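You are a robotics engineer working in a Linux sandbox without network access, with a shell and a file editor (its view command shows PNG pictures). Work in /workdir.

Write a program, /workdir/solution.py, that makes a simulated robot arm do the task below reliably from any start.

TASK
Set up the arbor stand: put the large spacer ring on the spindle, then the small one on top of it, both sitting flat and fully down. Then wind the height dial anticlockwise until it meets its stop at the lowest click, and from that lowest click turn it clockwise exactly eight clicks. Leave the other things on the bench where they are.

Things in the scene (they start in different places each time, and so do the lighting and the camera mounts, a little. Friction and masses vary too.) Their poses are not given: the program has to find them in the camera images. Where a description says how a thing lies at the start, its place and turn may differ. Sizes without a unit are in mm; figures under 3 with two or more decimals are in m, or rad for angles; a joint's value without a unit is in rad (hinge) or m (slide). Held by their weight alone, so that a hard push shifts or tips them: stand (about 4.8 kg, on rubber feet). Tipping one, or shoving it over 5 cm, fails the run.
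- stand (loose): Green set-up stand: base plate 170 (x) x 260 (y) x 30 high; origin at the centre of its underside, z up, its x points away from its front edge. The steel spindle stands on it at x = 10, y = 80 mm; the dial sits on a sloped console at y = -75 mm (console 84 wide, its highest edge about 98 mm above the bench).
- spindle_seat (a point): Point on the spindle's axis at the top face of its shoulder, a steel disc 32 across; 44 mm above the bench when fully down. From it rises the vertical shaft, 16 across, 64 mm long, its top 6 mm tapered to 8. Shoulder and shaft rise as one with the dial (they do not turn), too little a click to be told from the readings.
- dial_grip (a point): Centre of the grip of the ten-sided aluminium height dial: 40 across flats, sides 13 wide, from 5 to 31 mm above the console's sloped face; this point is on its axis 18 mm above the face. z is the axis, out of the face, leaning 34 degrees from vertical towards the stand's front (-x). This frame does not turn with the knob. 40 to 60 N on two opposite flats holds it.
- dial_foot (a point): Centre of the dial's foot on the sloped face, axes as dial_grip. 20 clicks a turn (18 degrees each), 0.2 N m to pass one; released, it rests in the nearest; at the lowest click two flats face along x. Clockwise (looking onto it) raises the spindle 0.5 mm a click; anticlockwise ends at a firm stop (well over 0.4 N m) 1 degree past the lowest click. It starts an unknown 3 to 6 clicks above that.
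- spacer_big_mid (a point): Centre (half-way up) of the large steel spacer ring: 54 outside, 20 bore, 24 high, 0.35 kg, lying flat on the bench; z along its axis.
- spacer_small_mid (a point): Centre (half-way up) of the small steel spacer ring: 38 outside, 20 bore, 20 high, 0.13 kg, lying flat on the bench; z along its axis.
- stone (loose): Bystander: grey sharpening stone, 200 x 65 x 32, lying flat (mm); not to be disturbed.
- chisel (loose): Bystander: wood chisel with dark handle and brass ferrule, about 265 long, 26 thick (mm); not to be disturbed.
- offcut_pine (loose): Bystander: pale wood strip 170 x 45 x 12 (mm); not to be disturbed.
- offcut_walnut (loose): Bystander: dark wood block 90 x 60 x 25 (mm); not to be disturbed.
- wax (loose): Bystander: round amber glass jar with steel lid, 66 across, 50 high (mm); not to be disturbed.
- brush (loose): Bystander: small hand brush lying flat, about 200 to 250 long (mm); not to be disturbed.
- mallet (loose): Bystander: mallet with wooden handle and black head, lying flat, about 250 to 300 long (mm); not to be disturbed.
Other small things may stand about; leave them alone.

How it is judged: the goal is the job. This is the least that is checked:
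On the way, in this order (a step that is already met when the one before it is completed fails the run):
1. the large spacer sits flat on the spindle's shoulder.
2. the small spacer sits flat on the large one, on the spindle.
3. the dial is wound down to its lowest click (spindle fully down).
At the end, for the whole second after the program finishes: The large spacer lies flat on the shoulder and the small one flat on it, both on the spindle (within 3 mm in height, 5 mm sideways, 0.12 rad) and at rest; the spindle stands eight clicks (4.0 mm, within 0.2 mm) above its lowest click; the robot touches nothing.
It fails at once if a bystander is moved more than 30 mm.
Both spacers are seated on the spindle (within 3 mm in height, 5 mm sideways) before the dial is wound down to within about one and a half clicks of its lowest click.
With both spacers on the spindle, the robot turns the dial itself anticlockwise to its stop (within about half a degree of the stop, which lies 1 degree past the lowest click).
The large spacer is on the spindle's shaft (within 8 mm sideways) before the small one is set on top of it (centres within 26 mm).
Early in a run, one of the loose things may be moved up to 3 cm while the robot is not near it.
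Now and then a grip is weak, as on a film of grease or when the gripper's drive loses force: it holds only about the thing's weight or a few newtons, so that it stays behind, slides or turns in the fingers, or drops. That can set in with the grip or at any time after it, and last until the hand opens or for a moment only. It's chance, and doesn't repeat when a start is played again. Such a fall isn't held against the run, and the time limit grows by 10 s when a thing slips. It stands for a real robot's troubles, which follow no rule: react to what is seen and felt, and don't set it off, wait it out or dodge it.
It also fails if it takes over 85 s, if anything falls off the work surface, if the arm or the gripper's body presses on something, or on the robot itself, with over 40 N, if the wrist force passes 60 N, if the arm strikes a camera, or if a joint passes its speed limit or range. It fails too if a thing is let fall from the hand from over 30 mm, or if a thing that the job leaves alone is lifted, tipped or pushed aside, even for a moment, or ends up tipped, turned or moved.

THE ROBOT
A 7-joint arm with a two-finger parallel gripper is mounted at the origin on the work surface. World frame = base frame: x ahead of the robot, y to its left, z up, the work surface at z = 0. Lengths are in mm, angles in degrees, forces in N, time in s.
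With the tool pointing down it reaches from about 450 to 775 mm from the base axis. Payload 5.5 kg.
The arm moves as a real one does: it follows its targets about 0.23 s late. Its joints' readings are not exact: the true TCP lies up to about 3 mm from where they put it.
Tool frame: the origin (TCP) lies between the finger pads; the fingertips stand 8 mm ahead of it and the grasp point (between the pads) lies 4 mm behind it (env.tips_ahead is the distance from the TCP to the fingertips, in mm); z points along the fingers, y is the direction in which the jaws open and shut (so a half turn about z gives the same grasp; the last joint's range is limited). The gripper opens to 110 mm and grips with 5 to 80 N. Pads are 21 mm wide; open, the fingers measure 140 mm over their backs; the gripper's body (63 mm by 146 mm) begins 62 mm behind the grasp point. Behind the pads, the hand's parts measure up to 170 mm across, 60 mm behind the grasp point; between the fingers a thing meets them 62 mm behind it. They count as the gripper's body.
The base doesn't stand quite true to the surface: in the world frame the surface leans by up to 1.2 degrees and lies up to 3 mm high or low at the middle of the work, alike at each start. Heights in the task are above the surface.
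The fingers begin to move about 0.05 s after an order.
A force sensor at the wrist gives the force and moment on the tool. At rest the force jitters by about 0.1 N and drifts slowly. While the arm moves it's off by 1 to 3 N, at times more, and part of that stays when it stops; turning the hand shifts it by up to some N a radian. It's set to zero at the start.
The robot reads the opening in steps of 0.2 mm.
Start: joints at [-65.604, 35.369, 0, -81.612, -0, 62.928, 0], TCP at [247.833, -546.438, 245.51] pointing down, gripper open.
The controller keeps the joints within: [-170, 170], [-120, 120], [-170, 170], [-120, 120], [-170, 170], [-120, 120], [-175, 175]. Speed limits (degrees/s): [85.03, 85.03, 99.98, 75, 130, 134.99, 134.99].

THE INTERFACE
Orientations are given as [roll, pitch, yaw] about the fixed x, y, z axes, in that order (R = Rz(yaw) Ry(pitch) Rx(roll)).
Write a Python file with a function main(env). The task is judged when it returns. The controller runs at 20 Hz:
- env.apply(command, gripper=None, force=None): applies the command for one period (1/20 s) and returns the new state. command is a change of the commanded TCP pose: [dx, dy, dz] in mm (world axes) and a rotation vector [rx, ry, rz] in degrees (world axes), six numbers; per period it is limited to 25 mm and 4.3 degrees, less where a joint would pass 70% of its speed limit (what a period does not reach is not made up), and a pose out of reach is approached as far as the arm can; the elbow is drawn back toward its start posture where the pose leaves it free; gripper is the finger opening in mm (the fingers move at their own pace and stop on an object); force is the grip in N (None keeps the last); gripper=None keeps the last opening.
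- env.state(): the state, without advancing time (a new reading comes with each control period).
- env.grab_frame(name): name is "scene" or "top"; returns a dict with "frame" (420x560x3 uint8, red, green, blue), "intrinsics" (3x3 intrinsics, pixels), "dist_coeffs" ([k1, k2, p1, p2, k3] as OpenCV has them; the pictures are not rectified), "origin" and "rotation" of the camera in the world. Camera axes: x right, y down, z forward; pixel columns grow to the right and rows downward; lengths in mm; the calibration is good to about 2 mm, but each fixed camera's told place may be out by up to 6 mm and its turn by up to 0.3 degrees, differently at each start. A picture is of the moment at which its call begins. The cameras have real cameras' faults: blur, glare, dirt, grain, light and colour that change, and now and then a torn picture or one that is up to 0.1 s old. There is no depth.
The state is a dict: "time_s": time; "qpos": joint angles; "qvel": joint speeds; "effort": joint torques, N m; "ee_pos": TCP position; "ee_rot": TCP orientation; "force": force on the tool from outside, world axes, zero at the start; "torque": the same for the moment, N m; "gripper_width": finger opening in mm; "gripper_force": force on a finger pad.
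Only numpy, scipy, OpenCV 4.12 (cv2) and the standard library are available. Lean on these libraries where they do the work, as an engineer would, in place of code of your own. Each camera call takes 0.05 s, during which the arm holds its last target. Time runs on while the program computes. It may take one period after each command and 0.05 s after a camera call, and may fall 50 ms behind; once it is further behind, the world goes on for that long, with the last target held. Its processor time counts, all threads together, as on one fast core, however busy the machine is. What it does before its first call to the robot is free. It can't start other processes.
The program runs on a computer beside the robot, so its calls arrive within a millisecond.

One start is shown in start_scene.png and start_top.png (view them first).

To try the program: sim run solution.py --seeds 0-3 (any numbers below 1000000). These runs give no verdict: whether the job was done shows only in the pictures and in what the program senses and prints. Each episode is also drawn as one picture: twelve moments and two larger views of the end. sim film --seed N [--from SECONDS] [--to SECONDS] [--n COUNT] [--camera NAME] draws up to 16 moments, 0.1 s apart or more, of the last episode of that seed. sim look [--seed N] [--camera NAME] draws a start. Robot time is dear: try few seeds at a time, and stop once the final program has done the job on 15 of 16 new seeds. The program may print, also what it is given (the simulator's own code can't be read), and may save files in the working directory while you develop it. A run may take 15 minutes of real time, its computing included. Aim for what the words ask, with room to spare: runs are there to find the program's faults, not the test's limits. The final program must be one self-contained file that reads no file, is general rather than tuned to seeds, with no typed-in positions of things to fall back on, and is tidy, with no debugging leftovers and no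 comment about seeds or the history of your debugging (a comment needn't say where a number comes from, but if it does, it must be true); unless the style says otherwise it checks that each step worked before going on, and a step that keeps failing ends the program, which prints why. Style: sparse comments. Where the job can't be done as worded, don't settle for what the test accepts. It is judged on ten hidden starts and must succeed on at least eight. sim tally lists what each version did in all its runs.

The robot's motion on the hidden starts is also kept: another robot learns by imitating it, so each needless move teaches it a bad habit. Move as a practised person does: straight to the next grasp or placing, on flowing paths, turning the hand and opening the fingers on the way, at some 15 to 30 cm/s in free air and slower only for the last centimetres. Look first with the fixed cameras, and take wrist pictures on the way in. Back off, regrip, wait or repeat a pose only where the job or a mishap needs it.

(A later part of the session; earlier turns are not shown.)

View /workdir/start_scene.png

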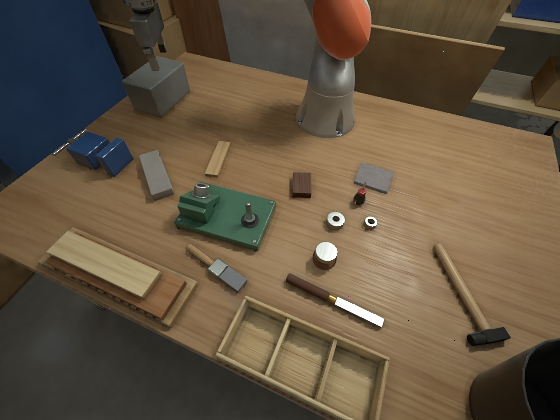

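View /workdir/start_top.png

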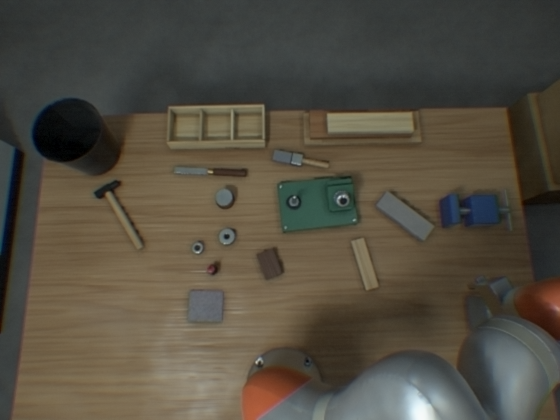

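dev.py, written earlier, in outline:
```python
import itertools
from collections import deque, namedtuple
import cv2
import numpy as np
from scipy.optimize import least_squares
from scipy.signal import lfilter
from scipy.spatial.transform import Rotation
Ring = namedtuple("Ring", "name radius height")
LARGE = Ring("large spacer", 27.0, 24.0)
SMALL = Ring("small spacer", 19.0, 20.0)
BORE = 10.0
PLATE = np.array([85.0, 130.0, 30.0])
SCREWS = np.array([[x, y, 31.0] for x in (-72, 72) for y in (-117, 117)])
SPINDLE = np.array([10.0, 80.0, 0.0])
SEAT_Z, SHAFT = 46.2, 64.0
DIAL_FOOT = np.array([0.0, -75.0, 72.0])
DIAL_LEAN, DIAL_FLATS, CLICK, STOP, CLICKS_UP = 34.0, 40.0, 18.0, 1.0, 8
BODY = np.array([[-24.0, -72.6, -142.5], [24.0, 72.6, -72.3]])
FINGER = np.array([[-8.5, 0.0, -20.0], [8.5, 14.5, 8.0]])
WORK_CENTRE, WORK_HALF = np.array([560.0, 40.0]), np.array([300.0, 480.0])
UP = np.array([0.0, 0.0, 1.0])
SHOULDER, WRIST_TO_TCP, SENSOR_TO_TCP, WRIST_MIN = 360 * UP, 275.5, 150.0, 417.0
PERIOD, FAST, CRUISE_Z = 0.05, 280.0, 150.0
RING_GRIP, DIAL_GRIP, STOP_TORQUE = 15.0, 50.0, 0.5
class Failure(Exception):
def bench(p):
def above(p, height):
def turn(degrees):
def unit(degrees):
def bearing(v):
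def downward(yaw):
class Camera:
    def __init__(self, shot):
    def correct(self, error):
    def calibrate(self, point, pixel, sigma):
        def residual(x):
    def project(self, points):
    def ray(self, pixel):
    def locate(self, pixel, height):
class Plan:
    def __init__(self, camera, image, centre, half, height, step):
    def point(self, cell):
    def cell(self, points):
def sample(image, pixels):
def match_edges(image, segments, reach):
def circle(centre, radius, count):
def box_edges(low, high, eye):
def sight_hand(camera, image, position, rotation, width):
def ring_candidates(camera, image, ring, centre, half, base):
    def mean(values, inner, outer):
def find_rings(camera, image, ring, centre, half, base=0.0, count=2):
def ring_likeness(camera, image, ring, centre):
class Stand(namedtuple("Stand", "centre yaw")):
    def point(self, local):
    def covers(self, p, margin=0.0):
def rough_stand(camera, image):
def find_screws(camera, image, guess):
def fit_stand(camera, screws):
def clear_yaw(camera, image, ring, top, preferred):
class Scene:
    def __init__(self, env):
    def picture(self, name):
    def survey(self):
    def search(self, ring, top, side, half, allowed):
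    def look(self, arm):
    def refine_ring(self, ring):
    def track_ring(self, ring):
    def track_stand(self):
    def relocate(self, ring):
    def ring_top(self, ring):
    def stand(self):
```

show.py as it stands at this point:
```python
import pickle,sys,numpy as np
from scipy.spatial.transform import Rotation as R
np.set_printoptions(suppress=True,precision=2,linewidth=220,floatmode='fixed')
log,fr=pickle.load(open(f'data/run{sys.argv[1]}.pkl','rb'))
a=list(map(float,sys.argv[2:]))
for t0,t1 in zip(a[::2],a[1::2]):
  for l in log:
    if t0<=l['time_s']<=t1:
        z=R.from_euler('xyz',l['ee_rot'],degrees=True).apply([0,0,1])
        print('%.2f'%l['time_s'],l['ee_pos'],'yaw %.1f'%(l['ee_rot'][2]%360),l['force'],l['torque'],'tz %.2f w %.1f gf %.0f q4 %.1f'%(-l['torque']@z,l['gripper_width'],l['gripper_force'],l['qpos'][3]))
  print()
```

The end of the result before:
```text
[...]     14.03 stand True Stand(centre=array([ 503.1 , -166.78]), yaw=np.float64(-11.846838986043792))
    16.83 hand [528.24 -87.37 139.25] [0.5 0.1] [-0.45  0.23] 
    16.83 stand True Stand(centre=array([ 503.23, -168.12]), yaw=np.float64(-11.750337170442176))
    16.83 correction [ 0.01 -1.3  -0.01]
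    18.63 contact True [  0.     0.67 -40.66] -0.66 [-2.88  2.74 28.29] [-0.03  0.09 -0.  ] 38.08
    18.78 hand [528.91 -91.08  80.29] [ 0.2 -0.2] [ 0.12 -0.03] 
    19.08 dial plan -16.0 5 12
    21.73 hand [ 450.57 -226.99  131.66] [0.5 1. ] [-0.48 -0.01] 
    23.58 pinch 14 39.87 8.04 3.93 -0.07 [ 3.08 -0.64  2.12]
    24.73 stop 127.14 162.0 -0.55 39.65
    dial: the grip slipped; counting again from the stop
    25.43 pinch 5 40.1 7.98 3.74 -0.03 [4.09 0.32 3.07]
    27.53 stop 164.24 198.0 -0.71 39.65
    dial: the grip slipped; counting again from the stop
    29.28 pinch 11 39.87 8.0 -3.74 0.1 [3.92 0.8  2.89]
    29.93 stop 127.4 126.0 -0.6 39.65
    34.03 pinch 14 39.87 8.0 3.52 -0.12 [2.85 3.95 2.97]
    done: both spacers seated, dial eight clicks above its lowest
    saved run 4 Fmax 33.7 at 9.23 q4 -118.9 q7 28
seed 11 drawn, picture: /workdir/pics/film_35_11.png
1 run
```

```bash
cd /workdir; cat > sd.py <<'E'
import pickle,sys,dev
from dev import *
dev.log=lambda *a:None
np.set_printoptions(suppress=True,precision=1,linewidth=220,floatmode='fixed')
log,fr=pickle.load(open(f'data/run{sys.argv[1]}.pkl','rb'))
class E:
    def grab_frame(s,n): return fr[n=='scene'][2]
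sc=Scene(E());d=Dial(None,sc)
t0,t1,st=map(float,sys.argv[2:5])
L=[l for l in log if t0<=l['time_s']<=t1];z=np.r_[L[0]['force'],L[0]['torque']];p0=L[0]['ee_pos']
for l in L[::int(st)]:
    R=Rotation.from_euler('xyz',l['ee_rot'],degrees=True);F=l['force']-z[:3];M=l['torque']-z[3:];M2=M-np.cross(.15*R.apply(UP),F)
    ang=(bearing((d.frame.inv()*R).apply([0,1,0]))+90)%360
    print('%.2f a %.1f'%(l['time_s'],ang),'dp',d.frame.inv().apply(l['ee_pos']-p0),'Ftool',R.inv().apply(F),'Mtool',np.round(R.inv().apply(M2),2).tolist(),'T %.2f w %.1f gf %.0f'%(M2@d.axis,l['gripper_width'],l['gripper_force']),l['qpos'].round(0).astype(int))
E
python3 sd.py 3 22.4 30 2; echo; python3 sd.py 4 22.75 36 2
```

```bash
cd /workdir; python3 show.py 4 5.1 6.6 8.8 9.5 | cut -c1-130; python3 show.py 3 8.9 9.5 16.5 17| cut -c1-130
```

```text
22.40 a 88.1 dp [0.0 0.0 0.0] Ftool [0.0 0.0 0.0] Mtool [0.0, 0.0, 0.0] T 0.00 w 50.0 gf 0 [ -43   43   19 -117   84   17  -31]
22.50 a 89.8 dp [-0.1 -0.1  0.0] Ftool [ 0.2 -0.1  0.4] Mtool [-0.03, -0.04, 0.0] T -0.01 w 50.0 gf 0 [ -43   43   19 -116   83   17  -31]
22.60 a 90.6 dp [-0.2 -0.1  0.0] Ftool [ 0.8 -1.2 -0.8] Mtool [-0.08, -0.04, 0.02] T -0.04 w 40.1 gf 8 [ -43   43   19 -116   82   17  -31]
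22.70 a 91.0 dp [-0.2 -0.1  0.0] Ftool [ 1.1 -1.0 -0.4] Mtool [-0.16, 0.04, 0.03] T -0.06 w 40.1 gf 8 [ -43   43   19 -116   82   17  -31]
22.80 a 91.2 dp [-0.2 -0.1  0.0] Ftool [ 1.2 -0.4 -0.6] Mtool [-0.2, 0.03, 0.03] T -0.07 w 39.6 gf 50 [ -43   43   19 -116   82   17  -31]
22.90 a 91.2 dp [-0.2 -0.1  0.0] Ftool [ 1.1 -0.3 -0.9] Mtool [-0.2, 0.03, 0.02] T -0.06 w 39.6 gf 50 [ -43   43   19 -116   82   17  -31]
23.00 a 91.4 dp [-0.2 -0.1  0.0] Ftool [ 1.0 -0.4 -1.2] Mtool [-0.23, -0.0, 0.04] T -0.09 w 39.6 gf 50 [ -43   43   19 -116   82   17  -31]
23.10 a 92.2 dp [-0.3 -0.1  0.0] Ftool [ 0.8 -0.3 -0.9] Mtool [-0.33, -0.01, 0.09] T -0.15 w 39.6 gf 50 [ -43   42   19 -116   81   17  -31]
23.20 a 94.3 dp [-0.2 -0.2  0.0] Ftool [ 0.9  0.3 -0.8] Mtool [-0.37, -0.09, 0.15] T -0.22 w 39.6 gf 50 [ -42   42   18 -116   80   17  -32]
23.30 a 98.0 dp [-0.3 -0.1 -0.0] Ftool [ 0.3  0.2 -2.0] Mtool [-0.2, -0.06, 0.05] T -0.09 w 39.6 gf 50 [ -41   42   18 -116   77   17  -33]
23.40 a 102.8 dp [-0.3 -0.1 -0.0] Ftool [-0.2  0.7 -3.2] Mtool [0.04, -0.04, -0.04] T 0.05 w 39.6 gf 50 [ -40   42   17 -116   75   17  -34]
23.50 a 108.1 dp [-0.2 -0.0 -0.0] Ftool [-1.3  2.4 -1.6] Mtool [-0.11, -0.1, 0.14] T -0.16 w 39.6 gf 50 [ -39   41   16 -115   72   16  -36]
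23.60 a 113.8 dp [-0.2 -0.0 -0.0] Ftool [-0.7  1.6 -0.7] Mtool [-0.17, -0.33, 0.15] T -0.18 w 39.6 gf 50 [ -38   41   15 -115   68   16  -37]
23.70 a 119.6 dp [-0.3 -0.0 -0.0] Ftool [-1.2  2.3 -0.4] Mtool [0.11, -0.26, 0.02] T 0.00 w 39.6 gf 50 [ -37   41   15 -115   65   16  -39]
23.80 a 125.5 dp [-0.2  0.0 -0.0] Ftool [-3.6  4.3  2.2] Mtool [0.04, -0.13, 0.17] T -0.16 w 39.6 gf 50 [ -36   40   14 -114   62   16  -41]
23.90 a 131.3 dp [-0.2  0.0 -0.0] Ftool [-3.5  3.1  2.6] Mtool [-0.06, -0.26, 0.24] T -0.25 w 39.6 gf 50 [ -35   40   14 -114   59   15  -44]
24.00 a 137.3 dp [-0.2 -0.0 -0.0] Ftool [-3.1  3.1  1.6] Mtool [0.1, -0.3, 0.1] T -0.09 w 39.6 gf 50 [ -34   40   13 -114   56   15  -46]
24.10 a 143.1 dp [-0.2  0.1 -0.1] Ftool [-4.0  4.3  1.5] Mtool [-0.03, -0.3, 0.22] T -0.22 w 39.6 gf 50 [ -33   40   13 -114   53   14  -48]
24.20 a 148.7 dp [-0.1  0.0 -0.1] Ftool [-3.0  4.2  1.3] Mtool [0.08, -0.46, 0.37] T -0.36 w 39.6 gf 50 [ -33   39   13 -114   51   13  -50]
24.30 a 153.6 dp [-0.1  0.1 -0.1] Ftool [-2.9  3.6  1.1] Mtool [0.33, -0.2, 0.21] T -0.15 w 39.6 gf 50 [ -32   39   13 -114   48   12  -52]
24.40 a 157.2 dp [-0.0  0.1 -0.1] Ftool [-1.0  4.6  0.4] Mtool [0.52, -0.22, 0.11] T -0.02 w 39.6 gf 50 [ -32   39   13 -114   46   12  -53]
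24.50 a 159.7 dp [ 0.0  0.1 -0.1] Ftool [-0.7  4.3  0.2] Mtool [0.44, -0.16, 0.17] T -0.09 w 39.6 gf 50 [ -32   39   13 -114   45   11  -54]
24.60 a 161.5 dp [ 0.1  0.1 -0.1] Ftool [-0.5  4.1  0.2] Mtool [0.42, -0.13, 0.24] T -0.16 w 39.6 gf 50 [ -31   39   13 -114   43   11  -54]
24.70 a 163.0 dp [ 0.1  0.1 -0.1] Ftool [-0.1  3.4 -0.1] Mtool [0.37, -0.16, 0.43] T -0.36 w 39.6 gf 50 [ -31   39   13 -114   42   11  -54]
24.80 a 164.3 dp [ 0.1  0.0 -0.1] Ftool [-0.3  3.2 -1.5] Mtool [0.22, -0.19, 1.37] T -1.31 w 39.6 gf 50 [ -32   39   13 -114   41   10  -54]
24.90 a 164.6 dp [ 0.1  0.1 -0.1] Ftool [-1.1  3.1 -0.6] Mtool [0.21, -0.14, 1.53] T -1.47 w 39.6 gf 50 [ -32   39   14 -114   40   10  -54]
25.00 a 164.0 dp [ 0.1  0.1 -0.1] Ftool [-1.3  3.6  0.3] Mtool [0.33, -0.08, 1.15] T -1.07 w 39.6 gf 50 [ -32   39   14 -114   39   10  -53]
25.10 a 162.9 dp [ 0.1  0.2 -0.1] Ftool [-0.8  2.6  0.9] Mtool [0.5, -0.03, 0.34] T -0.24 w 39.6 gf 50 [ -32   39   14 -114   39   10  -52]
25.20 a 160.5 dp [ 0.1  0.1 -0.1] Ftool [-0.2  1.7  0.1] Mtool [0.57, -0.07, 0.05] T 0.06 w 39.6 gf 50 [ -33   39   15 -114   40   10  -50]
25.30 a 156.4 dp [-0.0  0.1 -0.1] Ftool [-1.1  2.2 -1.9] Mtool [0.65, 0.01, -0.05] T 0.17 w 39.6 gf 50 [ -34   39   15 -114   41   11  -48]
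25.40 a 151.2 dp [ 0.0  0.1 -0.1] Ftool [-1.9  2.7 -3.3] Mtool [0.43, -0.11, 0.15] T -0.07 w 39.6 gf 50 [ -35   40   16 -114   43   11  -46]
25.50 a 145.3 dp [-0.0  0.1 -0.1] Ftool [-1.2  2.7 -3.3] Mtool [0.47, -0.11, 0.01] T 0.08 w 39.6 gf 50 [ -36   40   17 -114   45   12  -43]
25.60 a 139.1 dp [-0.0  0.1 -0.1] Ftool [-0.9  1.6 -5.0] Mtool [0.54, -0.09, -0.15] T 0.24 w 39.6 gf 50 [ -37   40   17 -114   48   12  -40]
25.70 a 132.8 dp [ 0.0  0.1 -0.1] Ftool [-1.8  2.0 -7.0] Mtool [0.3, -0.11, 0.07] T -0.02 w 39.6 gf 50 [ -39   41   19 -114   50   13  -37]
25.80 a 126.3 dp [-0.0  0.1 -0.0] Ftool [-1.6 -0.0 -6.6] Mtool [0.33, 0.03, -0.08] T 0.14 w 39.6 gf 50 [ -40   41   20 -114   53   13  -35]
25.90 a 119.9 dp [-0.1  0.0 -0.0] Ftool [-0.5 -1.0 -6.6] Mtool [0.44, -0.11, -0.11] T 0.19 w 39.6 gf 50 [ -42   42   21 -115   56   13  -32]
26.00 a 113.5 dp [-0.1  0.0 -0.0] Ftool [-0.4 -1.1 -8.4] Mtool [0.24, -0.11, 0.04] T 0.01 w 39.6 gf 50 [ -44   42   22 -115   59   13  -30]
26.10 a 107.0 dp [-0.1  0.0 -0.0] Ftool [ 0.3 -3.2 -9.0] Mtool [0.43, -0.08, -0.16] T 0.24 w 39.6 gf 50 [ -46   43   24 -115   62   12  -28]
26.20 a 100.6 dp [-0.1 -0.0 -0.0] Ftool [  0.0  -3.9 -12.0] Mtool [0.28, -0.07, -0.11] T 0.17 w 39.6 gf 50 [ -48   44   26 -116   65   11  -26]
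26.30 a 94.1 dp [-0.1 -0.0 -0.1] Ftool [ -0.1  -4.9 -17.3] Mtool [0.07, 0.13, 0.01] T 0.01 w 39.6 gf 50 [ -51   45   29 -116   69   10  -24]
26.40 a 87.8 dp [-0.1 -0.1 -0.1] Ftool [  2.3  -5.0 -29.4] Mtool [0.43, 0.13, -0.18] T 0.26 w 39.6 gf 50 [ -54   46   32 -117   73    8  -24]
26.50 a 82.2 dp [-0.2 -0.1 -0.3] Ftool [  4.8  -1.4 -43.7] Mtool [0.19, 0.03, -0.1] T 0.13 w 39.6 gf 50 [ -57   48   36 -117   77    6  -24]
26.60 a 78.0 dp [-0.2 -0.2 -0.0] Ftool [  1.6   0.6 -28.2] Mtool [-0.45, 0.1, 0.01] T -0.10 w 39.6 gf 50 [ -60   50   40 -118   79    3  -25]
26.70 a 75.6 dp [-0.3 -0.2  0.6] Ftool [-2.3  3.1 17.2] Mtool [-0.6, -0.2, 0.03] T -0.14 w 39.6 gf 50 [ -62   51   42 -118   80    2  -24]
26.80 a 74.3 dp [-0.6 -0.3  1.2] Ftool [-4.7 -6.1 24.1] Mtool [-0.27, -0.32, -0.01] T -0.04 w 39.6 gf 50 [ -63   52   43 -118   80    1  -23]
26.90 a 73.7 dp [-0.4 -0.2  1.7] Ftool [ 0.7 -0.1 -0.1] Mtool [-0.01, -0.11, 0.03] T -0.03 w 45.7 gf 0 [ -64   52   44 -118   78    0  -21]
27.00 a 73.5 dp [-0.1 -0.2  1.9] Ftool [ 0.3 -0.6 -0.0] Mtool [-0.03, -0.06, 0.02] T -0.03 w 49.5 gf 0 [ -64   52   45 -118   77    0  -20]
27.10 a 73.5 dp [ 0.0 -0.1  1.9] Ftool [ 0.2 -0.4 -0.2] Mtool [-0.02, -0.03, 0.03] T -0.03 w 50.0 gf 0 [ -64   52   45 -118   76    0  -19]
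27.20 a 74.4 dp [ 0.1 -0.2  1.8] Ftool [-0.0 -0.5  0.1] Mtool [-0.02, -0.01, 0.03] T -0.04 w 50.0 gf 0 [ -64   52   44 -118   74    0  -18]
27.30 a 76.8 dp [ 0.1 -0.3  1.6] Ftool [ 0.2 -0.2  0.9] Mtool [0.02, -0.03, 0.03] T -0.03 w 50.0 gf 0 [ -62   51   42 -118   71    2  -16]
27.40 a 81.0 dp [ 0.0 -0.2  1.2] Ftool [-0.0 -0.2  0.1] Mtool [0.0, -0.01, 0.02] T -0.02 w 50.0 gf 0 [ -60   49   39 -117   68    4  -16]
27.50 a 86.6 dp [ 0.1 -0.0  1.1] Ftool [ 0.4 -0.3 -0.0] Mtool [-0.03, -0.07, 0.01] T -0.02 w 50.0 gf 0 [ -57   48   36 -117   64    6  -16]
27.60 a 92.8 dp [0.2 0.1 1.3] Ftool [-0.4 -0.3  0.2] Mtool [-0.07, 0.05, 0.01] T -0.02 w 50.0 gf 0 [ -54   46   33 -116   60    7  -16]
27.70 a 99.4 dp [0.2 0.1 1.5] Ftool [-0.1 -0.3 -0.5] Mtool [-0.08, 0.01, -0.0] T -0.01 w 50.0 gf 0 [ -52   45   31 -116   56    9  -17]
27.80 a 106.1 dp [0.1 0.2 1.8] Ftool [0.4 0.4 0.6] Mtool [0.01, -0.07, -0.0] T 0.00 w 50.0 gf 0 [ -50   44   29 -115   52   10  -19]
27.90 a 112.9 dp [0.1 0.1 2.0] Ftool [-0.2 -0.3 -0.5] Mtool [-0.13, 0.01, -0.01] T -0.02 w 50.0 gf 0 [ -48   43   27 -115   48   10  -20]
28.00 a 119.8 dp [-0.1  0.0  2.1] Ftool [ 0.1 -0.4 -0.2] Mtool [-0.17, -0.06, -0.0] T -0.03 w 50.0 gf 0 [ -46   43   26 -115   45   11  -22]
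28.10 a 126.6 dp [-0.1 -0.0  2.1] Ftool [-0.5 -0.9 -0.6] Mtool [-0.27, 0.02, 0.0] T -0.05 w 50.0 gf 0 [ -44   42   24 -115   41   11  -24]
28.20 a 133.0 dp [-0.2 -0.2  2.2] Ftool [-1.3 -0.4 -0.2] Mtool [-0.21, 0.14, 0.0] T -0.04 w 50.0 gf 0 [ -43   42   23 -114   38   11  -26]
28.30 a 138.2 dp [-0.1 -0.2  2.2] Ftool [-0.4 -0.2 -0.0] Mtool [-0.2, -0.01, 0.0] T -0.04 w 50.0 gf 0 [ -42   41   23 -114   35   11  -28]
28.40 a 141.7 dp [ 0.1 -0.3  2.1] Ftool [-0.5  0.3  0.2] Mtool [-0.13, -0.01, 0.01] T -0.03 w 50.0 gf 0 [ -41   41   22 -114   33   11  -29]
28.50 a 143.6 dp [ 0.2 -0.3  2.1] Ftool [-0.5  0.1  0.1] Mtool [-0.16, -0.01, 0.01] T -0.04 w 50.0 gf 0 [ -41   41   22 -114   32   10  -29]
28.60 a 144.5 dp [ 0.2 -0.3  2.1] Ftool [-0.5  0.5 -1.4] Mtool [-0.19, 0.03, 0.07] T -0.10 w 39.9 gf 8 [ -41   41   22 -114   31   10  -30]
28.70 a 144.9 dp [ 0.2 -0.4  2.0] Ftool [-0.2  0.2 -4.0] Mtool [-0.19, 0.02, 0.08] T -0.12 w 39.9 gf 8 [ -41   41   22 -114   31   10  -29]
28.80 a 145.1 dp [ 0.2 -0.4  2.0] Ftool [ 0.1  0.2 -6.6] Mtool [-0.19, 0.03, 0.08] T -0.12 w 39.6 gf 50 [ -41   41   22 -114   30   10  -29]
28.90 a 145.2 dp [ 0.2 -0.4  2.0] Ftool [-0.0  0.2 -6.4] Mtool [-0.19, 0.04, 0.08] T -0.12 w 39.6 gf 50 [ -41   41   22 -114   30   10  -29]
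29.00 a 145.1 dp [ 0.2 -0.4  2.0] Ftool [-0.2  0.1 -4.8] Mtool [-0.12, 0.04, 0.05] T -0.07 w 39.6 gf 50 [ -41   41   22 -114   29   10  -29]
29.10 a 144.3 dp [ 0.2 -0.3  2.1] Ftool [-0.2 -0.5 -2.5] Mtool [-0.06, 0.02, -0.01] T 0.00 w 39.6 gf 50 [ -41   41   23 -114   29   10  -28]
29.20 a 142.0 dp [ 0.1 -0.4  2.1] Ftool [ 0.4 -1.0 -2.3] Mtool [0.13, -0.06, -0.13] T 0.15 w 39.6 gf 50 [ -42   41   23 -114   30   10  -27]
29.30 a 138.1 dp [ 0.1 -0.4  2.1] Ftool [-0.9 -1.6 -2.8] Mtool [0.18, 0.03, -0.18] T 0.21 w 39.6 gf 50 [ -43   41   24 -114   32   10  -25]
29.40 a 133.0 dp [ 0.0 -0.6  2.1] Ftool [-1.8 -3.5 -6.3] Mtool [-0.24, -0.05, -0.04] T -0.00 w 39.6 gf 50 [ -44   42   25 -114   34   10  -23]
29.50 a 127.2 dp [ 0.0 -0.6  2.1] Ftool [-2.4 -4.5 -8.1] Mtool [-0.26, 0.05, -0.12] T 0.07 w 39.6 gf 50 [ -46   42   26 -114   36   10  -20]
29.60 a 121.1 dp [-0.2 -0.7  2.1] Ftool [-2.1 -5.4 -9.0] Mtool [0.07, 0.04, -0.28] T 0.29 w 39.6 gf 50 [ -47   43   28 -115   38   10  -18]
29.70 a 114.9 dp [-0.2 -0.7  2.1] Ftool [ -2.5  -5.1 -11.1] Mtool [-0.09, -0.01, -0.11] T 0.09 w 39.6 gf 50 [ -49   44   29 -115   41    9  -15]
29.80 a 108.6 dp [-0.2 -0.8  2.1] Ftool [ -3.4  -7.2 -11.3] Mtool [-0.17, 0.09, -0.19] T 0.15 w 39.6 gf 50 [ -51   45   31 -115   43    9  -13]
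29.90 a 102.7 dp [-0.4 -0.9  2.2] Ftool [-3.8 -7.5 -8.8] Mtool [-0.02, -0.0, -0.33] T 0.32 w 39.6 gf 50 [ -53   45   33 -116   46    8  -10]
30.00 a 97.8 dp [-0.4 -1.0  2.3] Ftool [-4.5 -6.6 -1.6] Mtool [-0.36, -0.06, -0.17] T 0.10 w 39.6 gf 50 [ -55   46   34 -116   47    7   -8]

22.78 a 90.0 dp [0.0 0.0 0.0] Ftool [0.0 0.0 0.0] Mtool [0.0, 0.0, 0.0] T 0.00 w 62.0 gf 0 [ -62   44   23 -117   79   17  -26]
22.88 a 90.0 dp [-0.0 -0.1 -1.1] Ftool [ 0.0 -0.1  0.0] Mtool [-0.02, -0.01, 0.0] T -0.01 w 62.0 gf 0 [ -62   44   23 -117   80   17  -27]
22.98 a 90.0 dp [ 0.6 -0.0 -1.5] Ftool [ 0.7 15.7 -4.3] Mtool [-0.87, -0.04, 0.04] T -0.28 w 45.2 gf 8 [ -62   44   24 -117   80   17  -27]
23.08 a 90.0 dp [ 1.3  0.0 -1.6] Ftool [ 1.7 16.0 -8.6] Mtool [-0.95, 0.09, 0.01] T -0.27 w 43.9 gf 8 [ -62   44   24 -117   80   17  -27]
23.18 a 90.0 dp [ 1.8  0.1 -1.7] Ftool [  3.1  15.5 -11.0] Mtool [-1.05, 0.14, -0.02] T -0.27 w 43.0 gf 8 [ -62   44   24 -117   80   17  -27]
23.28 a 90.0 dp [ 2.4  0.0 -1.7] Ftool [  3.3  15.8 -11.8] Mtool [-1.03, 0.19, -0.02] T -0.26 w 41.7 gf 8 [ -62   44   23 -117   79   17  -26]
23.38 a 90.0 dp [ 3.2  0.1 -1.8] Ftool [  3.6  15.9 -12.6] Mtool [-1.03, 0.19, -0.03] T -0.26 w 40.1 gf 8 [ -61   44   23 -117   79   17  -26]
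23.48 a 90.0 dp [ 3.5  0.1 -1.8] Ftool [  4.7   8.8 -13.8] Mtool [-0.68, 0.19, -0.05] T -0.14 w 39.9 gf 8 [ -61   44   23 -117   79   17  -26]
23.58 a 90.0 dp [ 3.7  0.1 -1.8] Ftool [  5.2   3.8 -15.0] Mtool [-0.47, 0.24, -0.05] T -0.08 w 39.9 gf 8 [ -61   44   23 -117   79   17  -25]
23.68 a 90.0 dp [ 3.8  0.1 -1.8] Ftool [  5.7   0.8 -16.9] Mtool [-0.32, 0.27, -0.06] T -0.03 w 39.6 gf 50 [ -61   44   23 -117   79   17  -25]
23.78 a 90.0 dp [ 3.8  0.1 -1.8] Ftool [  5.6  -0.9 -14.9] Mtool [-0.21, 0.24, -0.05] T -0.01 w 39.6 gf 50 [ -61   44   23 -117   79   17  -25]
23.88 a 90.1 dp [ 3.9  0.1 -1.7] Ftool [ 4.4 -1.3 -8.8] Mtool [-0.25, 0.19, -0.03] T -0.04 w 39.6 gf 50 [ -61   44   23 -117   78   17  -25]
23.98 a 90.9 dp [ 3.8  0.1 -1.6] Ftool [ 2.2 -0.7 -1.5] Mtool [-0.36, 0.12, 0.01] T -0.11 w 39.6 gf 50 [ -61   44   23 -116   78   17  -25]
24.08 a 93.0 dp [ 3.9  0.1 -1.5] Ftool [1.2 1.3 3.3] Mtool [-0.58, -0.03, 0.09] T -0.25 w 39.6 gf 50 [ -60   43   22 -116   76   17  -24]
24.18 a 96.7 dp [ 4.0  0.2 -1.6] Ftool [-0.2  3.0  3.6] Mtool [-0.5, -0.05, 0.02] T -0.15 w 39.6 gf 50 [ -58   43   21 -116   73   18  -24]
24.28 a 101.4 dp [ 4.2  0.2 -1.6] Ftool [-1.7  4.3  0.7] Mtool [-0.57, 0.02, -0.08] T -0.08 w 39.6 gf 50 [ -57   42   19 -115   69   18  -24]
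24.38 a 106.8 dp [ 4.4  0.4 -1.6] Ftool [-1.2  8.6  0.8] Mtool [-0.92, -0.27, 0.04] T -0.29 w 39.6 gf 50 [ -54   42   17 -114   65   19  -24]
24.48 a 112.5 dp [ 4.5  0.5 -1.7] Ftool [-2.5 11.9  0.4] Mtool [-1.01, -0.35, 0.1] T -0.38 w 39.6 gf 50 [ -52   41   15 -114   61   19  -24]
24.58 a 118.3 dp [ 4.6  0.6 -1.7] Ftool [-4.3 14.1  1.2] Mtool [-0.95, -0.34, -0.04] T -0.23 w 39.6 gf 50 [ -50   40   14 -113   57   19  -25]
24.68 a 124.2 dp [ 4.9  0.8 -1.7] Ftool [-5.9 16.6  2.9] Mtool [-1.44, -0.45, 0.05] T -0.44 w 39.6 gf 50 [ -48   40   12 -113   53   19  -25]
24.78 a 130.1 dp [ 5.1  0.9 -1.7] Ftool [-7.6 19.1  3.9] Mtool [-1.31, -0.54, 0.15] T -0.50 w 39.6 gf 50 [ -46   40   11 -112   49   19  -26]
24.88 a 133.6 dp [ 4.5  0.7 -1.6] Ftool [ 0.0  0.4 -0.2] Mtool [-0.2, -0.09, -0.02] T -0.03 w 48.4 gf 0 [ -45   39   10 -112   47   19  -27]
24.98 a 132.4 dp [ 4.7  0.8 -1.7] Ftool [ 0.1 -0.0 -0.2] Mtool [-0.25, -0.09, -0.0] T -0.07 w 49.7 gf 0 [ -45   39   10 -112   47   19  -26]
25.08 a 129.9 dp [ 4.7  0.7 -1.7] Ftool [ 0.1 -0.3  0.2] Mtool [-0.26, -0.08, -0.0] T -0.07 w 50.0 gf 0 [ -46   40   11 -112   48   19  -25]
25.18 a 128.2 dp [ 4.8  0.6 -1.6] Ftool [-0.4 -0.1 -0.2] Mtool [-0.22, -0.01, -0.0] T -0.06 w 50.0 gf 0 [ -47   40   12 -112   49   19  -25]
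25.28 a 127.1 dp [ 5.2  1.0 -1.6] Ftool [ 0.3  5.0 -0.9] Mtool [-0.34, -0.01, 0.0] T -0.10 w 40.1 gf 8 [ -48   40   12 -113   50   19  -24]
25.38 a 126.5 dp [ 5.2  1.0 -1.6] Ftool [ 0.5  4.2 -0.5] Mtool [-0.41, -0.01, -0.01] T -0.10 w 40.1 gf 8 [ -48   40   12 -113   50   19  -24]
25.48 a 126.2 dp [ 5.2  0.9 -1.6] Ftool [ 0.6  3.5 -0.8] Mtool [-0.31, 0.05, -0.01] T -0.07 w 39.6 gf 50 [ -48   40   13 -113   50   19  -24]
25.58 a 126.1 dp [ 5.3  1.0 -1.6] Ftool [ 1.0  2.8 -1.2] Mtool [-0.23, 0.02, -0.02] T -0.04 w 39.6 gf 50 [ -48   40   13 -113   50   19  -24]
25.68 a 126.0 dp [ 5.2  1.0 -1.6] Ftool [ 0.9  2.3 -1.1] Mtool [-0.17, 0.02, -0.01] T -0.04 w 39.6 gf 50 [ -48   40   13 -113   50   19  -24]
25.78 a 126.0 dp [ 5.3  1.0 -1.6] Ftool [ 0.9  2.1 -1.1] Mtool [-0.18, 0.03, 0.01] T -0.06 w 39.6 gf 50 [ -49   40   13 -113   49   19  -23]
25.88 a 126.2 dp [ 5.3  1.1 -1.6] Ftool [ 0.8  2.1 -0.8] Mtool [-0.2, 0.01, 0.01] T -0.06 w 39.6 gf 50 [ -49   40   13 -113   49   19  -23]
25.98 a 126.6 dp [ 5.3  1.0 -1.6] Ftool [ 0.6  2.2 -0.6] Mtool [-0.27, -0.0, 0.04] T -0.11 w 39.6 gf 50 [ -49   40   14 -113   48   19  -23]
26.08 a 127.4 dp [ 5.3  1.1 -1.6] Ftool [0.9 3.4 0.7] Mtool [-0.33, -0.07, 0.07] T -0.16 w 39.6 gf 50 [ -49   40   14 -113   47   19  -23]
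26.18 a 128.4 dp [ 5.3  1.1 -1.6] Ftool [0.3 4.0 0.9] Mtool [-0.37, -0.03, 0.1] T -0.20 w 39.6 gf 50 [ -49   40   14 -112   46   18  -23]
26.28 a 129.4 dp [ 5.4  1.2 -1.6] Ftool [0.1 3.9 0.8] Mtool [-0.5, -0.03, 0.13] T -0.26 w 39.6 gf 50 [ -48   40   14 -112   45   18  -22]
26.38 a 130.5 dp [ 5.4  1.1 -1.6] Ftool [-0.3  3.8  0.8] Mtool [-0.46, -0.04, 0.15] T -0.27 w 39.6 gf 50 [ -48   40   14 -112   44   18  -22]
26.48 a 132.4 dp [ 5.4  1.2 -1.6] Ftool [-0.1  6.2 -0.3] Mtool [-0.48, -0.15, 0.22] T -0.34 w 39.6 gf 50 [ -48   40   13 -112   43   18  -23]
26.58 a 135.5 dp [ 5.4  1.3 -1.6] Ftool [-1.0  7.1 -1.6] Mtool [-0.48, -0.13, 0.09] T -0.22 w 39.6 gf 50 [ -47   40   13 -112   41   18  -23]
26.68 a 140.0 dp [ 5.5  1.4 -1.6] Ftool [-2.1  9.3 -3.6] Mtool [-0.6, -0.16, 0.04] T -0.21 w 39.6 gf 50 [ -45   39   12 -112   38   18  -24]
26.78 a 145.1 dp [ 5.6  1.6 -1.7] Ftool [-3.3 12.4 -3.8] Mtool [-0.76, -0.3, 0.22] T -0.42 w 39.6 gf 50 [ -43   39   11 -112   35   18  -25]
26.88 a 150.1 dp [ 5.7  1.8 -1.6] Ftool [-3.5 12.7 -2.2] Mtool [-0.77, -0.44, 0.29] T -0.49 w 39.6 gf 50 [ -42   39   10 -112   32   17  -26]
26.98 a 154.3 dp [ 5.8  1.9 -1.6] Ftool [-3.7 12.8  1.0] Mtool [-0.53, -0.36, 0.13] T -0.27 w 39.6 gf 50 [ -40   38    9 -112   30   17  -26]
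27.08 a 157.2 dp [ 5.9  2.1 -1.6] Ftool [-3.7 11.6  3.3] Mtool [-0.57, -0.29, 0.11] T -0.27 w 39.6 gf 50 [ -39   38    8 -112   28   17  -27]
27.18 a 159.3 dp [ 6.0  2.2 -1.6] Ftool [-3.1 11.5  4.6] Mtool [-0.51, -0.3, 0.1] T -0.24 w 39.6 gf 50 [ -39   38    8 -112   27   17  -27]
27.28 a 161.0 dp [ 6.1  2.3 -1.6] Ftool [-2.3 11.0  4.4] Mtool [-0.49, -0.31, 0.17] T -0.30 w 39.6 gf 50 [ -38   38    7 -112   26   16  -28]
27.38 a 162.4 dp [ 6.1  2.4 -1.6] Ftool [-1.4 10.1  2.6] Mtool [-0.56, -0.33, 0.2] T -0.34 w 39.6 gf 50 [ -38   38    7 -112   25   16  -28]
27.48 a 163.6 dp [ 6.2  2.5 -1.7] Ftool [-0.8  9.6  0.7] Mtool [-0.53, -0.32, 0.25] T -0.38 w 39.6 gf 50 [ -37   38    7 -112   24   16  -28]
27.58 a 164.8 dp [ 6.2  2.5 -1.7] Ftool [-0.5  8.9 -0.5] Mtool [-0.74, -0.34, 0.97] T -1.14 w 39.6 gf 50 [ -37   38    7 -112   23   16  -28]
27.68 a 165.0 dp [ 6.2  2.1 -1.7] Ftool [-0.3  0.1 -0.3] Mtool [-0.34, -0.21, 0.07] T -0.16 w 48.4 gf 0 [ -37   38    7 -112   23   16  -28]
27.78 a 164.7 dp [ 6.2  2.2 -1.7] Ftool [-0.2  0.2 -0.4] Mtool [-0.33, -0.21, 0.08] T -0.17 w 49.7 gf 0 [ -37   38    7 -112   22   16  -27]
27.88 a 164.0 dp [ 6.2  2.3 -1.7] Ftool [-0.5  0.7 -0.3] Mtool [-0.27, -0.15, 0.08] T -0.15 w 50.0 gf 0 [ -38   38    7 -112   23   16  -27]
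27.98 a 162.2 dp [ 6.2  2.4 -1.7] Ftool [ 0.2  1.0 -0.5] Mtool [-0.22, -0.26, 0.06] T -0.12 w 50.0 gf 0 [ -38   38    8 -112   23   16  -26]
28.08 a 158.8 dp [ 6.0  2.5 -1.7] Ftool [-0.5  0.4 -0.9] Mtool [-0.29, -0.12, 0.05] T -0.13 w 50.0 gf 0 [ -40   38    9 -112   25   16  -25]
28.18 a 153.7 dp [ 5.8  2.5 -1.8] Ftool [ 0.1  0.0 -0.3] Mtool [-0.33, -0.2, 0.04] T -0.13 w 50.0 gf 0 [ -42   38   10 -112   27   17  -24]
28.28 a 147.7 dp [ 5.6  2.6 -1.9] Ftool [ 0.4  0.6 -1.2] Mtool [-0.22, -0.21, 0.03] T -0.09 w 50.0 gf 0 [ -44   39   12 -112   30   17  -22]
28.38 a 141.3 dp [ 5.6  2.6 -1.9] Ftool [ 0.2 -0.3 -0.2] Mtool [-0.32, -0.15, 0.01] T -0.10 w 50.0 gf 0 [ -47   39   14 -112   33   17  -20]
28.48 a 135.5 dp [ 5.7  2.6 -1.9] Ftool [ 0.4  0.1 -0.2] Mtool [-0.23, -0.15, 0.01] T -0.07 w 50.0 gf 0 [ -49   40   16 -112   36   17  -18]
28.58 a 131.1 dp [ 6.0  2.4 -1.8] Ftool [ 0.1 -0.4 -0.3] Mtool [-0.28, -0.09, 0.0] T -0.08 w 50.0 gf 0 [ -51   40   17 -112   38   17  -17]
28.68 a 128.4 dp [ 6.2  2.4 -1.6] Ftool [-0.3  0.1 -0.2] Mtool [-0.2, -0.03, -0.0] T -0.05 w 50.0 gf 0 [ -52   41   18 -112   39   17  -16]
28.78 a 127.1 dp [ 6.4  2.3 -1.6] Ftool [ -1.3 -15.9  -5.4] Mtool [0.75, -0.03, -0.01] T 0.22 w 42.1 gf 8 [ -53   41   19 -112   39   17  -16]
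28.88 a 126.4 dp [ 5.9  1.5 -1.5] Ftool [ -1.2 -15.9  -4.3] Mtool [0.54, -0.01, -0.04] T 0.19 w 40.1 gf 8 [ -53   41   19 -113   39   16  -15]
28.98 a 126.1 dp [ 5.8  1.4 -1.5] Ftool [ -1.1 -13.7  -3.9] Mtool [0.48, -0.04, -0.06] T 0.19 w 39.9 gf 8 [ -53   41   19 -113   39   16  -15]
29.08 a 126.0 dp [ 5.7  1.3 -1.5] Ftool [ -1.2 -10.6  -3.8] Mtool [0.3, -0.08, -0.06] T 0.14 w 39.9 gf 8 [ -53   41   19 -113   39   16  -15]
29.18 a 126.0 dp [ 5.6  1.3 -1.5] Ftool [-1.5 -7.1 -3.4] Mtool [0.1, -0.09, -0.05] T 0.07 w 39.9 gf 8 [ -54   41   20 -113   39   16  -15]
29.28 a 126.0 dp [ 5.6  1.2 -1.5] Ftool [-1.7 -3.6 -3.4] Mtool [-0.03, -0.11, -0.04] T 0.03 w 39.9 gf 8 [ -54   41   20 -113   38   16  -14]
29.38 a 126.0 dp [ 5.5  1.2 -1.5] Ftool [-1.8 -1.1 -3.2] Mtool [-0.21, -0.12, -0.04] T -0.02 w 39.6 gf 50 [ -54   41   20 -113   38   16  -14]
29.48 a 126.0 dp [ 5.5  1.1 -1.5] Ftool [-1.9  0.5 -3.0] Mtool [-0.27, -0.13, -0.03] T -0.05 w 39.6 gf 50 [ -54   41   20 -113   37   16  -14]
29.58 a 126.0 dp [ 5.5  1.2 -1.5] Ftool [-2.0  1.2 -2.1] Mtool [-0.33, -0.13, -0.02] T -0.07 w 39.6 gf 50 [ -54   41   21 -113   37   16  -14]
29.68 a 126.1 dp [ 5.5  1.1 -1.5] Ftool [-2.0  1.6 -1.3] Mtool [-0.4, -0.15, -0.02] T -0.09 w 39.6 gf 50 [ -54   41   21 -113   37   16  -13]
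29.78 a 126.4 dp [ 5.5  1.2 -1.4] Ftool [-1.8  3.0  0.3] Mtool [-0.43, -0.16, -0.0] T -0.11 w 39.6 gf 50 [ -54   41   21 -113   37   16  -13]
29.88 a 127.0 dp [ 5.5  1.2 -1.5] Ftool [-1.7  3.4  0.5] Mtool [-0.53, -0.13, 0.24] T -0.37 w 39.6 gf 50 [ -54   41   21 -113   36   16  -13]
29.98 a 127.8 dp [ 5.5  1.2 -1.5] Ftool [-1.6  3.4  0.1] Mtool [-0.7, -0.15, 0.81] T -0.97 w 39.6 gf 50 [ -54   41   20 -112   35   16  -13]
30.08 a 128.1 dp [ 5.6  1.2 -1.4] Ftool [-1.0  1.1  3.2] Mtool [-0.68, -0.12, 0.94] T -1.09 w 39.6 gf 50 [ -54   41   20 -112   35   16  -13]
30.18 a 127.6 dp [ 5.7  1.2 -1.4] Ftool [-0.2 -0.8  6.1] Mtool [-0.48, -0.16, 0.65] T -0.76 w 39.6 gf 50 [ -54   41   21 -112   35   16  -12]
30.28 a 126.6 dp [ 5.7  1.1 -1.4] Ftool [ 0.1 -3.0  5.3] Mtool [-0.12, -0.1, -0.03] T -0.00 w 39.6 gf 50 [ -55   41   21 -113   35   16  -12]
30.38 a 124.3 dp [ 5.6  1.1 -1.4] Ftool [ 0.2 -5.0 -1.0] Mtool [0.15, 0.03, -0.16] T 0.20 w 39.6 gf 50 [ -56   42   22 -113   36   16  -11]
30.48 a 120.4 dp [ 5.4  1.0 -1.5] Ftool [  2.3  -8.0 -10.6] Mtool [0.39, -0.05, -0.24] T 0.34 w 39.6 gf 50 [ -58   42   24 -113   37   15  -10]
30.58 a 115.3 dp [ 5.3  0.9 -1.6] Ftool [  1.9  -9.1 -22.0] Mtool [0.32, 0.03, -0.09] T 0.18 w 39.6 gf 50 [ -60   43   26 -114   40   14   -9]
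30.68 a 109.6 dp [ 5.1  0.9 -1.7] Ftool [  0.9 -11.5 -29.1] Mtool [0.47, 0.19, -0.12] T 0.24 w 39.6 gf 50 [ -63   44   28 -114   42   13   -7]
30.78 a 103.8 dp [ 4.8  0.7 -1.7] Ftool [ -0.3 -13.5 -29.1] Mtool [0.69, 0.14, -0.26] T 0.44 w 39.6 gf 50 [ -66   45   31 -115   45   12   -6]
30.88 a 98.5 dp [ 4.7  0.6 -1.5] Ftool [ -2.3 -12.1 -18.6] Mtool [0.51, 0.04, -0.12] T 0.25 w 39.6 gf 50 [ -68   46   33 -115   48   10   -5]
30.98 a 94.5 dp [ 4.6  0.4 -1.1] Ftool [ -5.0 -11.7   4.6] Mtool [0.28, -0.09, -0.03] T 0.10 w 39.6 gf 50 [ -70   47   36 -116   50    9   -4]
31.08 a 92.2 dp [ 4.5  0.4 -0.8] Ftool [ -6.7 -10.8  25.1] Mtool [0.19, -0.28, -0.04] T 0.09 w 39.6 gf 50 [ -72   48   37 -116   51    8   -4]
31.18 a 91.0 dp [ 4.3  0.2 -0.6] Ftool [ -6.6 -13.0  27.1] Mtool [0.31, -0.28, -0.06] T 0.15 w 39.6 gf 50 [ -72   48   38 -116   51    8   -3]
31.28 a 90.4 dp [ 4.9  0.4 -0.3] Ftool [ 0.2 -0.2 -0.3] Mtool [-0.04, -0.03, -0.0] T -0.01 w 48.4 gf 0 [ -73   49   38 -117   51    7   -3]
31.38 a 90.2 dp [ 5.0  0.4 -0.4] Ftool [-0.0 -0.5 -0.2] Mtool [-0.07, -0.0, 0.0] T -0.02 w 49.7 gf 0 [ -73   49   38 -117   50    7   -2]
31.48 a 90.5 dp [ 4.8  0.4 -0.5] Ftool [-0.2 -0.5 -0.2] Mtool [-0.06, 0.01, 0.01] T -0.02 w 50.0 gf 0 [ -73   49   38 -117   50    7   -2]
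31.58 a 92.1 dp [ 4.8  0.4 -0.6] Ftool [ 0.2 -0.5 -0.4] Mtool [-0.07, -0.03, 0.0] T -0.02 w 50.0 gf 0 [ -72   48   38 -116   48    8   -2]
31.68 a 95.5 dp [ 4.6  0.6 -0.8] Ftool [-0.1 -0.7 -0.1] Mtool [-0.12, 0.01, 0.0] T -0.04 w 50.0 gf 0 [ -71   47   36 -116   46    9   -2]
31.78 a 100.6 dp [ 4.5  0.8 -1.0] Ftool [ 0.1  0.2 -0.6] Mtool [-0.02, -0.02, -0.0] T -0.00 w 50.0 gf 0 [ -68   46   34 -115   43   10   -2]
31.88 a 106.6 dp [ 4.4  0.9 -1.1] Ftool [-0.1 -0.7  0.1] Mtool [-0.2, -0.0, -0.02] T -0.04 w 50.0 gf 0 [ -66   45   31 -115   40   12   -3]
31.98 a 113.1 dp [ 4.4  1.0 -1.1] Ftool [-0.1  0.8 -0.3] Mtool [-0.0, -0.01, -0.01] T 0.01 w 50.0 gf 0 [ -63   44   29 -114   36   13   -4]
32.08 a 119.9 dp [ 4.3  0.9 -1.0] Ftool [ 0.7  0.5 -0.3] Mtool [-0.09, -0.15, -0.02] T -0.01 w 50.0 gf 0 [ -60   43   26 -113   32   14   -5]
32.18 a 126.8 dp [ 4.2  0.8 -0.9] Ftool [-0.5  0.2 -1.1] Mtool [-0.18, 0.0, -0.01] T -0.04 w 50.0 gf 0 [ -57   42   24 -113   29   15   -7]
32.28 a 133.7 dp [ 4.2  0.6 -0.7] Ftool [-0.0  0.2 -0.7] Mtool [-0.21, -0.09, -0.0] T -0.06 w 50.0 gf 0 [ -55   41   22 -112   25   15   -8]
32.38 a 140.7 dp [ 4.2  0.5 -0.6] Ftool [-0.9  0.0 -0.9] Mtool [-0.27, 0.01, 0.01] T -0.09 w 50.0 gf 0 [ -52   40   20 -112   21   16  -10]
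32.48 a 147.6 dp [ 4.1  0.3 -0.6] Ftool [ 0.2  0.3 -0.3] Mtool [-0.26, -0.19, 0.03] T -0.10 w 50.0 gf 0 [ -49   40   18 -112   18   16  -11]
32.58 a 154.6 dp [ 4.1  0.2 -0.5] Ftool [0.4 0.1 0.3] Mtool [-0.31, -0.25, 0.05] T -0.13 w 50.0 gf 0 [ -47   39   16 -112   14   16  -13]
32.68 a 161.6 dp [ 4.2  0.1 -0.5] Ftool [-0.6 -0.1  0.7] Mtool [-0.38, -0.14, 0.07] T -0.17 w 50.0 gf 0 [ -44   38   14 -112   10   15  -15]
32.78 a 168.5 dp [ 4.2  0.0 -0.5] Ftool [-0.0  0.0  0.1] Mtool [-0.37, -0.26, 0.1] T -0.20 w 50.0 gf 0 [ -41   38   12 -112    7   15  -17]
32.88 a 175.5 dp [ 4.2 -0.0 -0.6] Ftool [-0.5  0.8 -0.5] Mtool [-0.26, -0.25, 0.12] T -0.19 w 50.0 gf 0 [ -39   38   10 -112    3   14  -19]
32.98 a 182.3 dp [ 4.3 -0.0 -0.6] Ftool [-0.5  0.4  0.1] Mtool [-0.34, -0.27, 0.14] T -0.23 w 50.0 gf 0 [ -36   37    8 -113    0   13  -20]
33.08 a 188.3 dp [ 4.5  0.1 -0.6] Ftool [ 0.3 -0.2 -0.1] Mtool [-0.45, -0.43, 0.16] T -0.27 w 50.0 gf 0 [ -33   37    6 -113   -3   12  -22]
33.18 a 192.8 dp [ 4.8  0.3 -0.5] Ftool [-0.6  1.4 -0.4] Mtool [-0.2, -0.32, 0.17] T -0.22 w 50.0 gf 0 [ -31   37    4 -114   -5   11  -23]
33.28 a 195.5 dp [ 5.2  0.4 -0.4] Ftool [-0.6  0.5 -0.0] Mtool [-0.33, -0.33, 0.19] T -0.27 w 50.0 gf 0 [ -30   37    3 -114   -6   11  -24]
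33.38 a 196.8 dp [ 5.0  0.9 -0.4] Ftool [-3.3 17.2 -6.6] Mtool [-1.08, -0.44, 0.23] T -0.52 w 45.5 gf 8 [ -29   37    3 -114   -7   10  -24]
33.48 a 197.5 dp [ 4.9  1.6 -0.4] Ftool [-3.3 16.6 -7.3] Mtool [-1.13, -0.47, 0.25] T -0.55 w 44.1 gf 8 [ -29   37    3 -114   -7   10  -25]
33.58 a 197.8 dp [ 4.8  2.0 -0.4] Ftool [-3.3 16.0 -8.3] Mtool [-1.23, -0.47, 0.25] T -0.58 w 43.5 gf 8 [ -29   36    3 -114   -7   10  -25]
33.68 a 197.9 dp [ 4.6  2.6 -0.5] Ftool [-3.2 16.3 -8.5] Mtool [-1.2, -0.47, 0.25] T -0.57 w 42.1 gf 8 [ -28   36    2 -114   -7   10  -25]
33.78 a 198.0 dp [ 4.3  3.4 -0.5] Ftool [-2.8 16.2 -9.0] Mtool [-1.22, -0.48, 0.25] T -0.57 w 40.5 gf 8 [ -28   36    2 -114   -7   10  -25]
33.88 a 198.0 dp [ 4.2  3.8 -0.4] Ftool [-2.0 10.6 -7.8] Mtool [-0.93, -0.41, 0.24] T -0.48 w 40.1 gf 8 [ -28   36    2 -114   -7   10  -25]
33.98 a 198.0 dp [ 4.2  3.9 -0.4] Ftool [-1.5  5.8 -6.5] Mtool [-0.67, -0.34, 0.23] T -0.41 w 39.9 gf 8 [ -28   36    2 -115   -7   10  -25]
34.08 a 198.0 dp [ 4.2  4.0 -0.4] Ftool [-0.8  2.3 -5.4] Mtool [-0.52, -0.35, 0.25] T -0.38 w 39.6 gf 50 [ -28   36    2 -115   -7   10  -25]
34.18 a 198.0 dp [ 4.2  4.1 -0.4] Ftool [-0.7  0.0 -4.4] Mtool [-0.39, -0.31, 0.24] T -0.34 w 39.6 gf 50 [ -28   36    2 -115   -7   10  -25]
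34.28 a 197.9 dp [ 4.1  4.2 -0.4] Ftool [-0.5 -1.1 -3.1] Mtool [-0.34, -0.34, 0.23] T -0.32 w 39.6 gf 50 [ -28   36    2 -115   -7   10  -25]
34.38 a 197.5 dp [ 4.1  4.2 -0.4] Ftool [-0.0 -2.1 -2.1] Mtool [-0.23, -0.33, 0.2] T -0.25 w 39.6 gf 50 [ -28   36    2 -115   -7   10  -25]
34.48 a 196.0 dp [ 4.1  4.2 -0.4] Ftool [-0.3 -2.6 -2.9] Mtool [-0.18, -0.31, 0.09] T -0.14 w 39.6 gf 50 [ -29   36    3 -114   -6   10  -24]
34.58 a 192.8 dp [ 4.1  4.1 -0.4] Ftool [-1.1 -2.4 -6.1] Mtool [-0.17, -0.31, -0.05] T -0.00 w 39.6 gf 50 [ -30   37    4 -114   -4   11  -24]
34.68 a 188.0 dp [ 4.1  4.0 -0.5] Ftool [ -2.6  -0.5 -11.0] Mtool [-0.09, -0.36, 0.06] T -0.08 w 39.6 gf 50 [ -32   37    6 -114   -2   12  -22]
34.78 a 182.4 dp [ 4.1  4.0 -0.4] Ftool [ -4.3   0.5 -13.5] Mtool [-0.51, -0.34, 0.12] T -0.25 w 39.6 gf 50 [ -35   37    7 -113    1   13  -21]
34.88 a 176.2 dp [ 4.1  3.9 -0.4] Ftool [ -5.5  -1.3 -13.1] Mtool [-0.39, -0.23, -0.15] T 0.03 w 39.6 gf 50 [ -37   37   10 -113    4   13  -19]
34.98 a 169.9 dp [ 4.1  3.8 -0.3] Ftool [ -6.5  -1.4 -10.4] Mtool [-0.28, -0.29, -0.06] T -0.02 w 39.6 gf 50 [ -40   38   11 -112    7   14  -18]
35.08 a 163.4 dp [ 4.2  3.7 -0.3] Ftool [-6.2 -2.0 -7.8] Mtool [-0.41, -0.47, -0.04] T -0.07 w 39.6 gf 50 [ -43   38   13 -112   10   15  -16]
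35.18 a 156.9 dp [ 4.2  3.6 -0.2] Ftool [-6.2 -3.9 -3.2] Mtool [-0.13, -0.51, -0.25] T 0.21 w 39.6 gf 50 [ -45   39   15 -112   14   15  -14]
35.28 a 150.3 dp [ 4.2  3.6 -0.1] Ftool [-8.2 -4.6 -2.6] Mtool [-0.17, -0.33, -0.12] T 0.07 w 39.6 gf 50 [ -48   39   17 -112   17   15  -12]
35.38 a 143.8 dp [ 4.3  3.4 -0.1] Ftool [-7.5 -7.1 -2.5] Mtool [-0.44, -0.49, -0.18] T 0.05 w 39.6 gf 50 [ -50   40   19 -112   20   15  -11]
35.48 a 137.3 dp [ 4.3  3.3 -0.1] Ftool [-7.9 -7.2 -5.0] Mtool [-0.02, -0.38, -0.32] T 0.30 w 39.6 gf 50 [ -53   40   21 -112   23   15   -9]
35.58 a 130.7 dp [ 4.3  3.2 -0.1] Ftool [-6.7 -7.7 -7.9] Mtool [-0.2, -0.43, -0.17] T 0.11 w 39.6 gf 50 [ -56   41   23 -113   26   15   -7]
35.68 a 124.2 dp [ 4.3  3.1 -0.1] Ftool [ -7.1  -7.5 -12.2] Mtool [0.0, -0.25, -0.27] T 0.26 w 39.6 gf 50 [ -58   42   25 -113   30   14   -6]
35.78 a 117.6 dp [ 4.2  3.0 -0.1] Ftool [ -7.4  -8.3 -14.2] Mtool [-0.05, -0.21, -0.29] T 0.27 w 39.6 gf 50 [ -61   43   28 -114   33   13   -4]
35.88 a 111.1 dp [ 4.3  2.8 -0.1] Ftool [ -6.8  -6.6 -18.8] Mtool [-0.23, -0.24, -0.16] T 0.09 w 39.6 gf 50 [ -64   44   30 -114   36   12   -2]
35.98 a 104.7 dp [ 4.2  2.7 -0.1] Ftool [ -7.1  -5.9 -19.8] Mtool [-0.09, -0.12, -0.32] T 0.29 w 39.6 gf 50 [ -67   45   33 -115   39   11   -1]
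```

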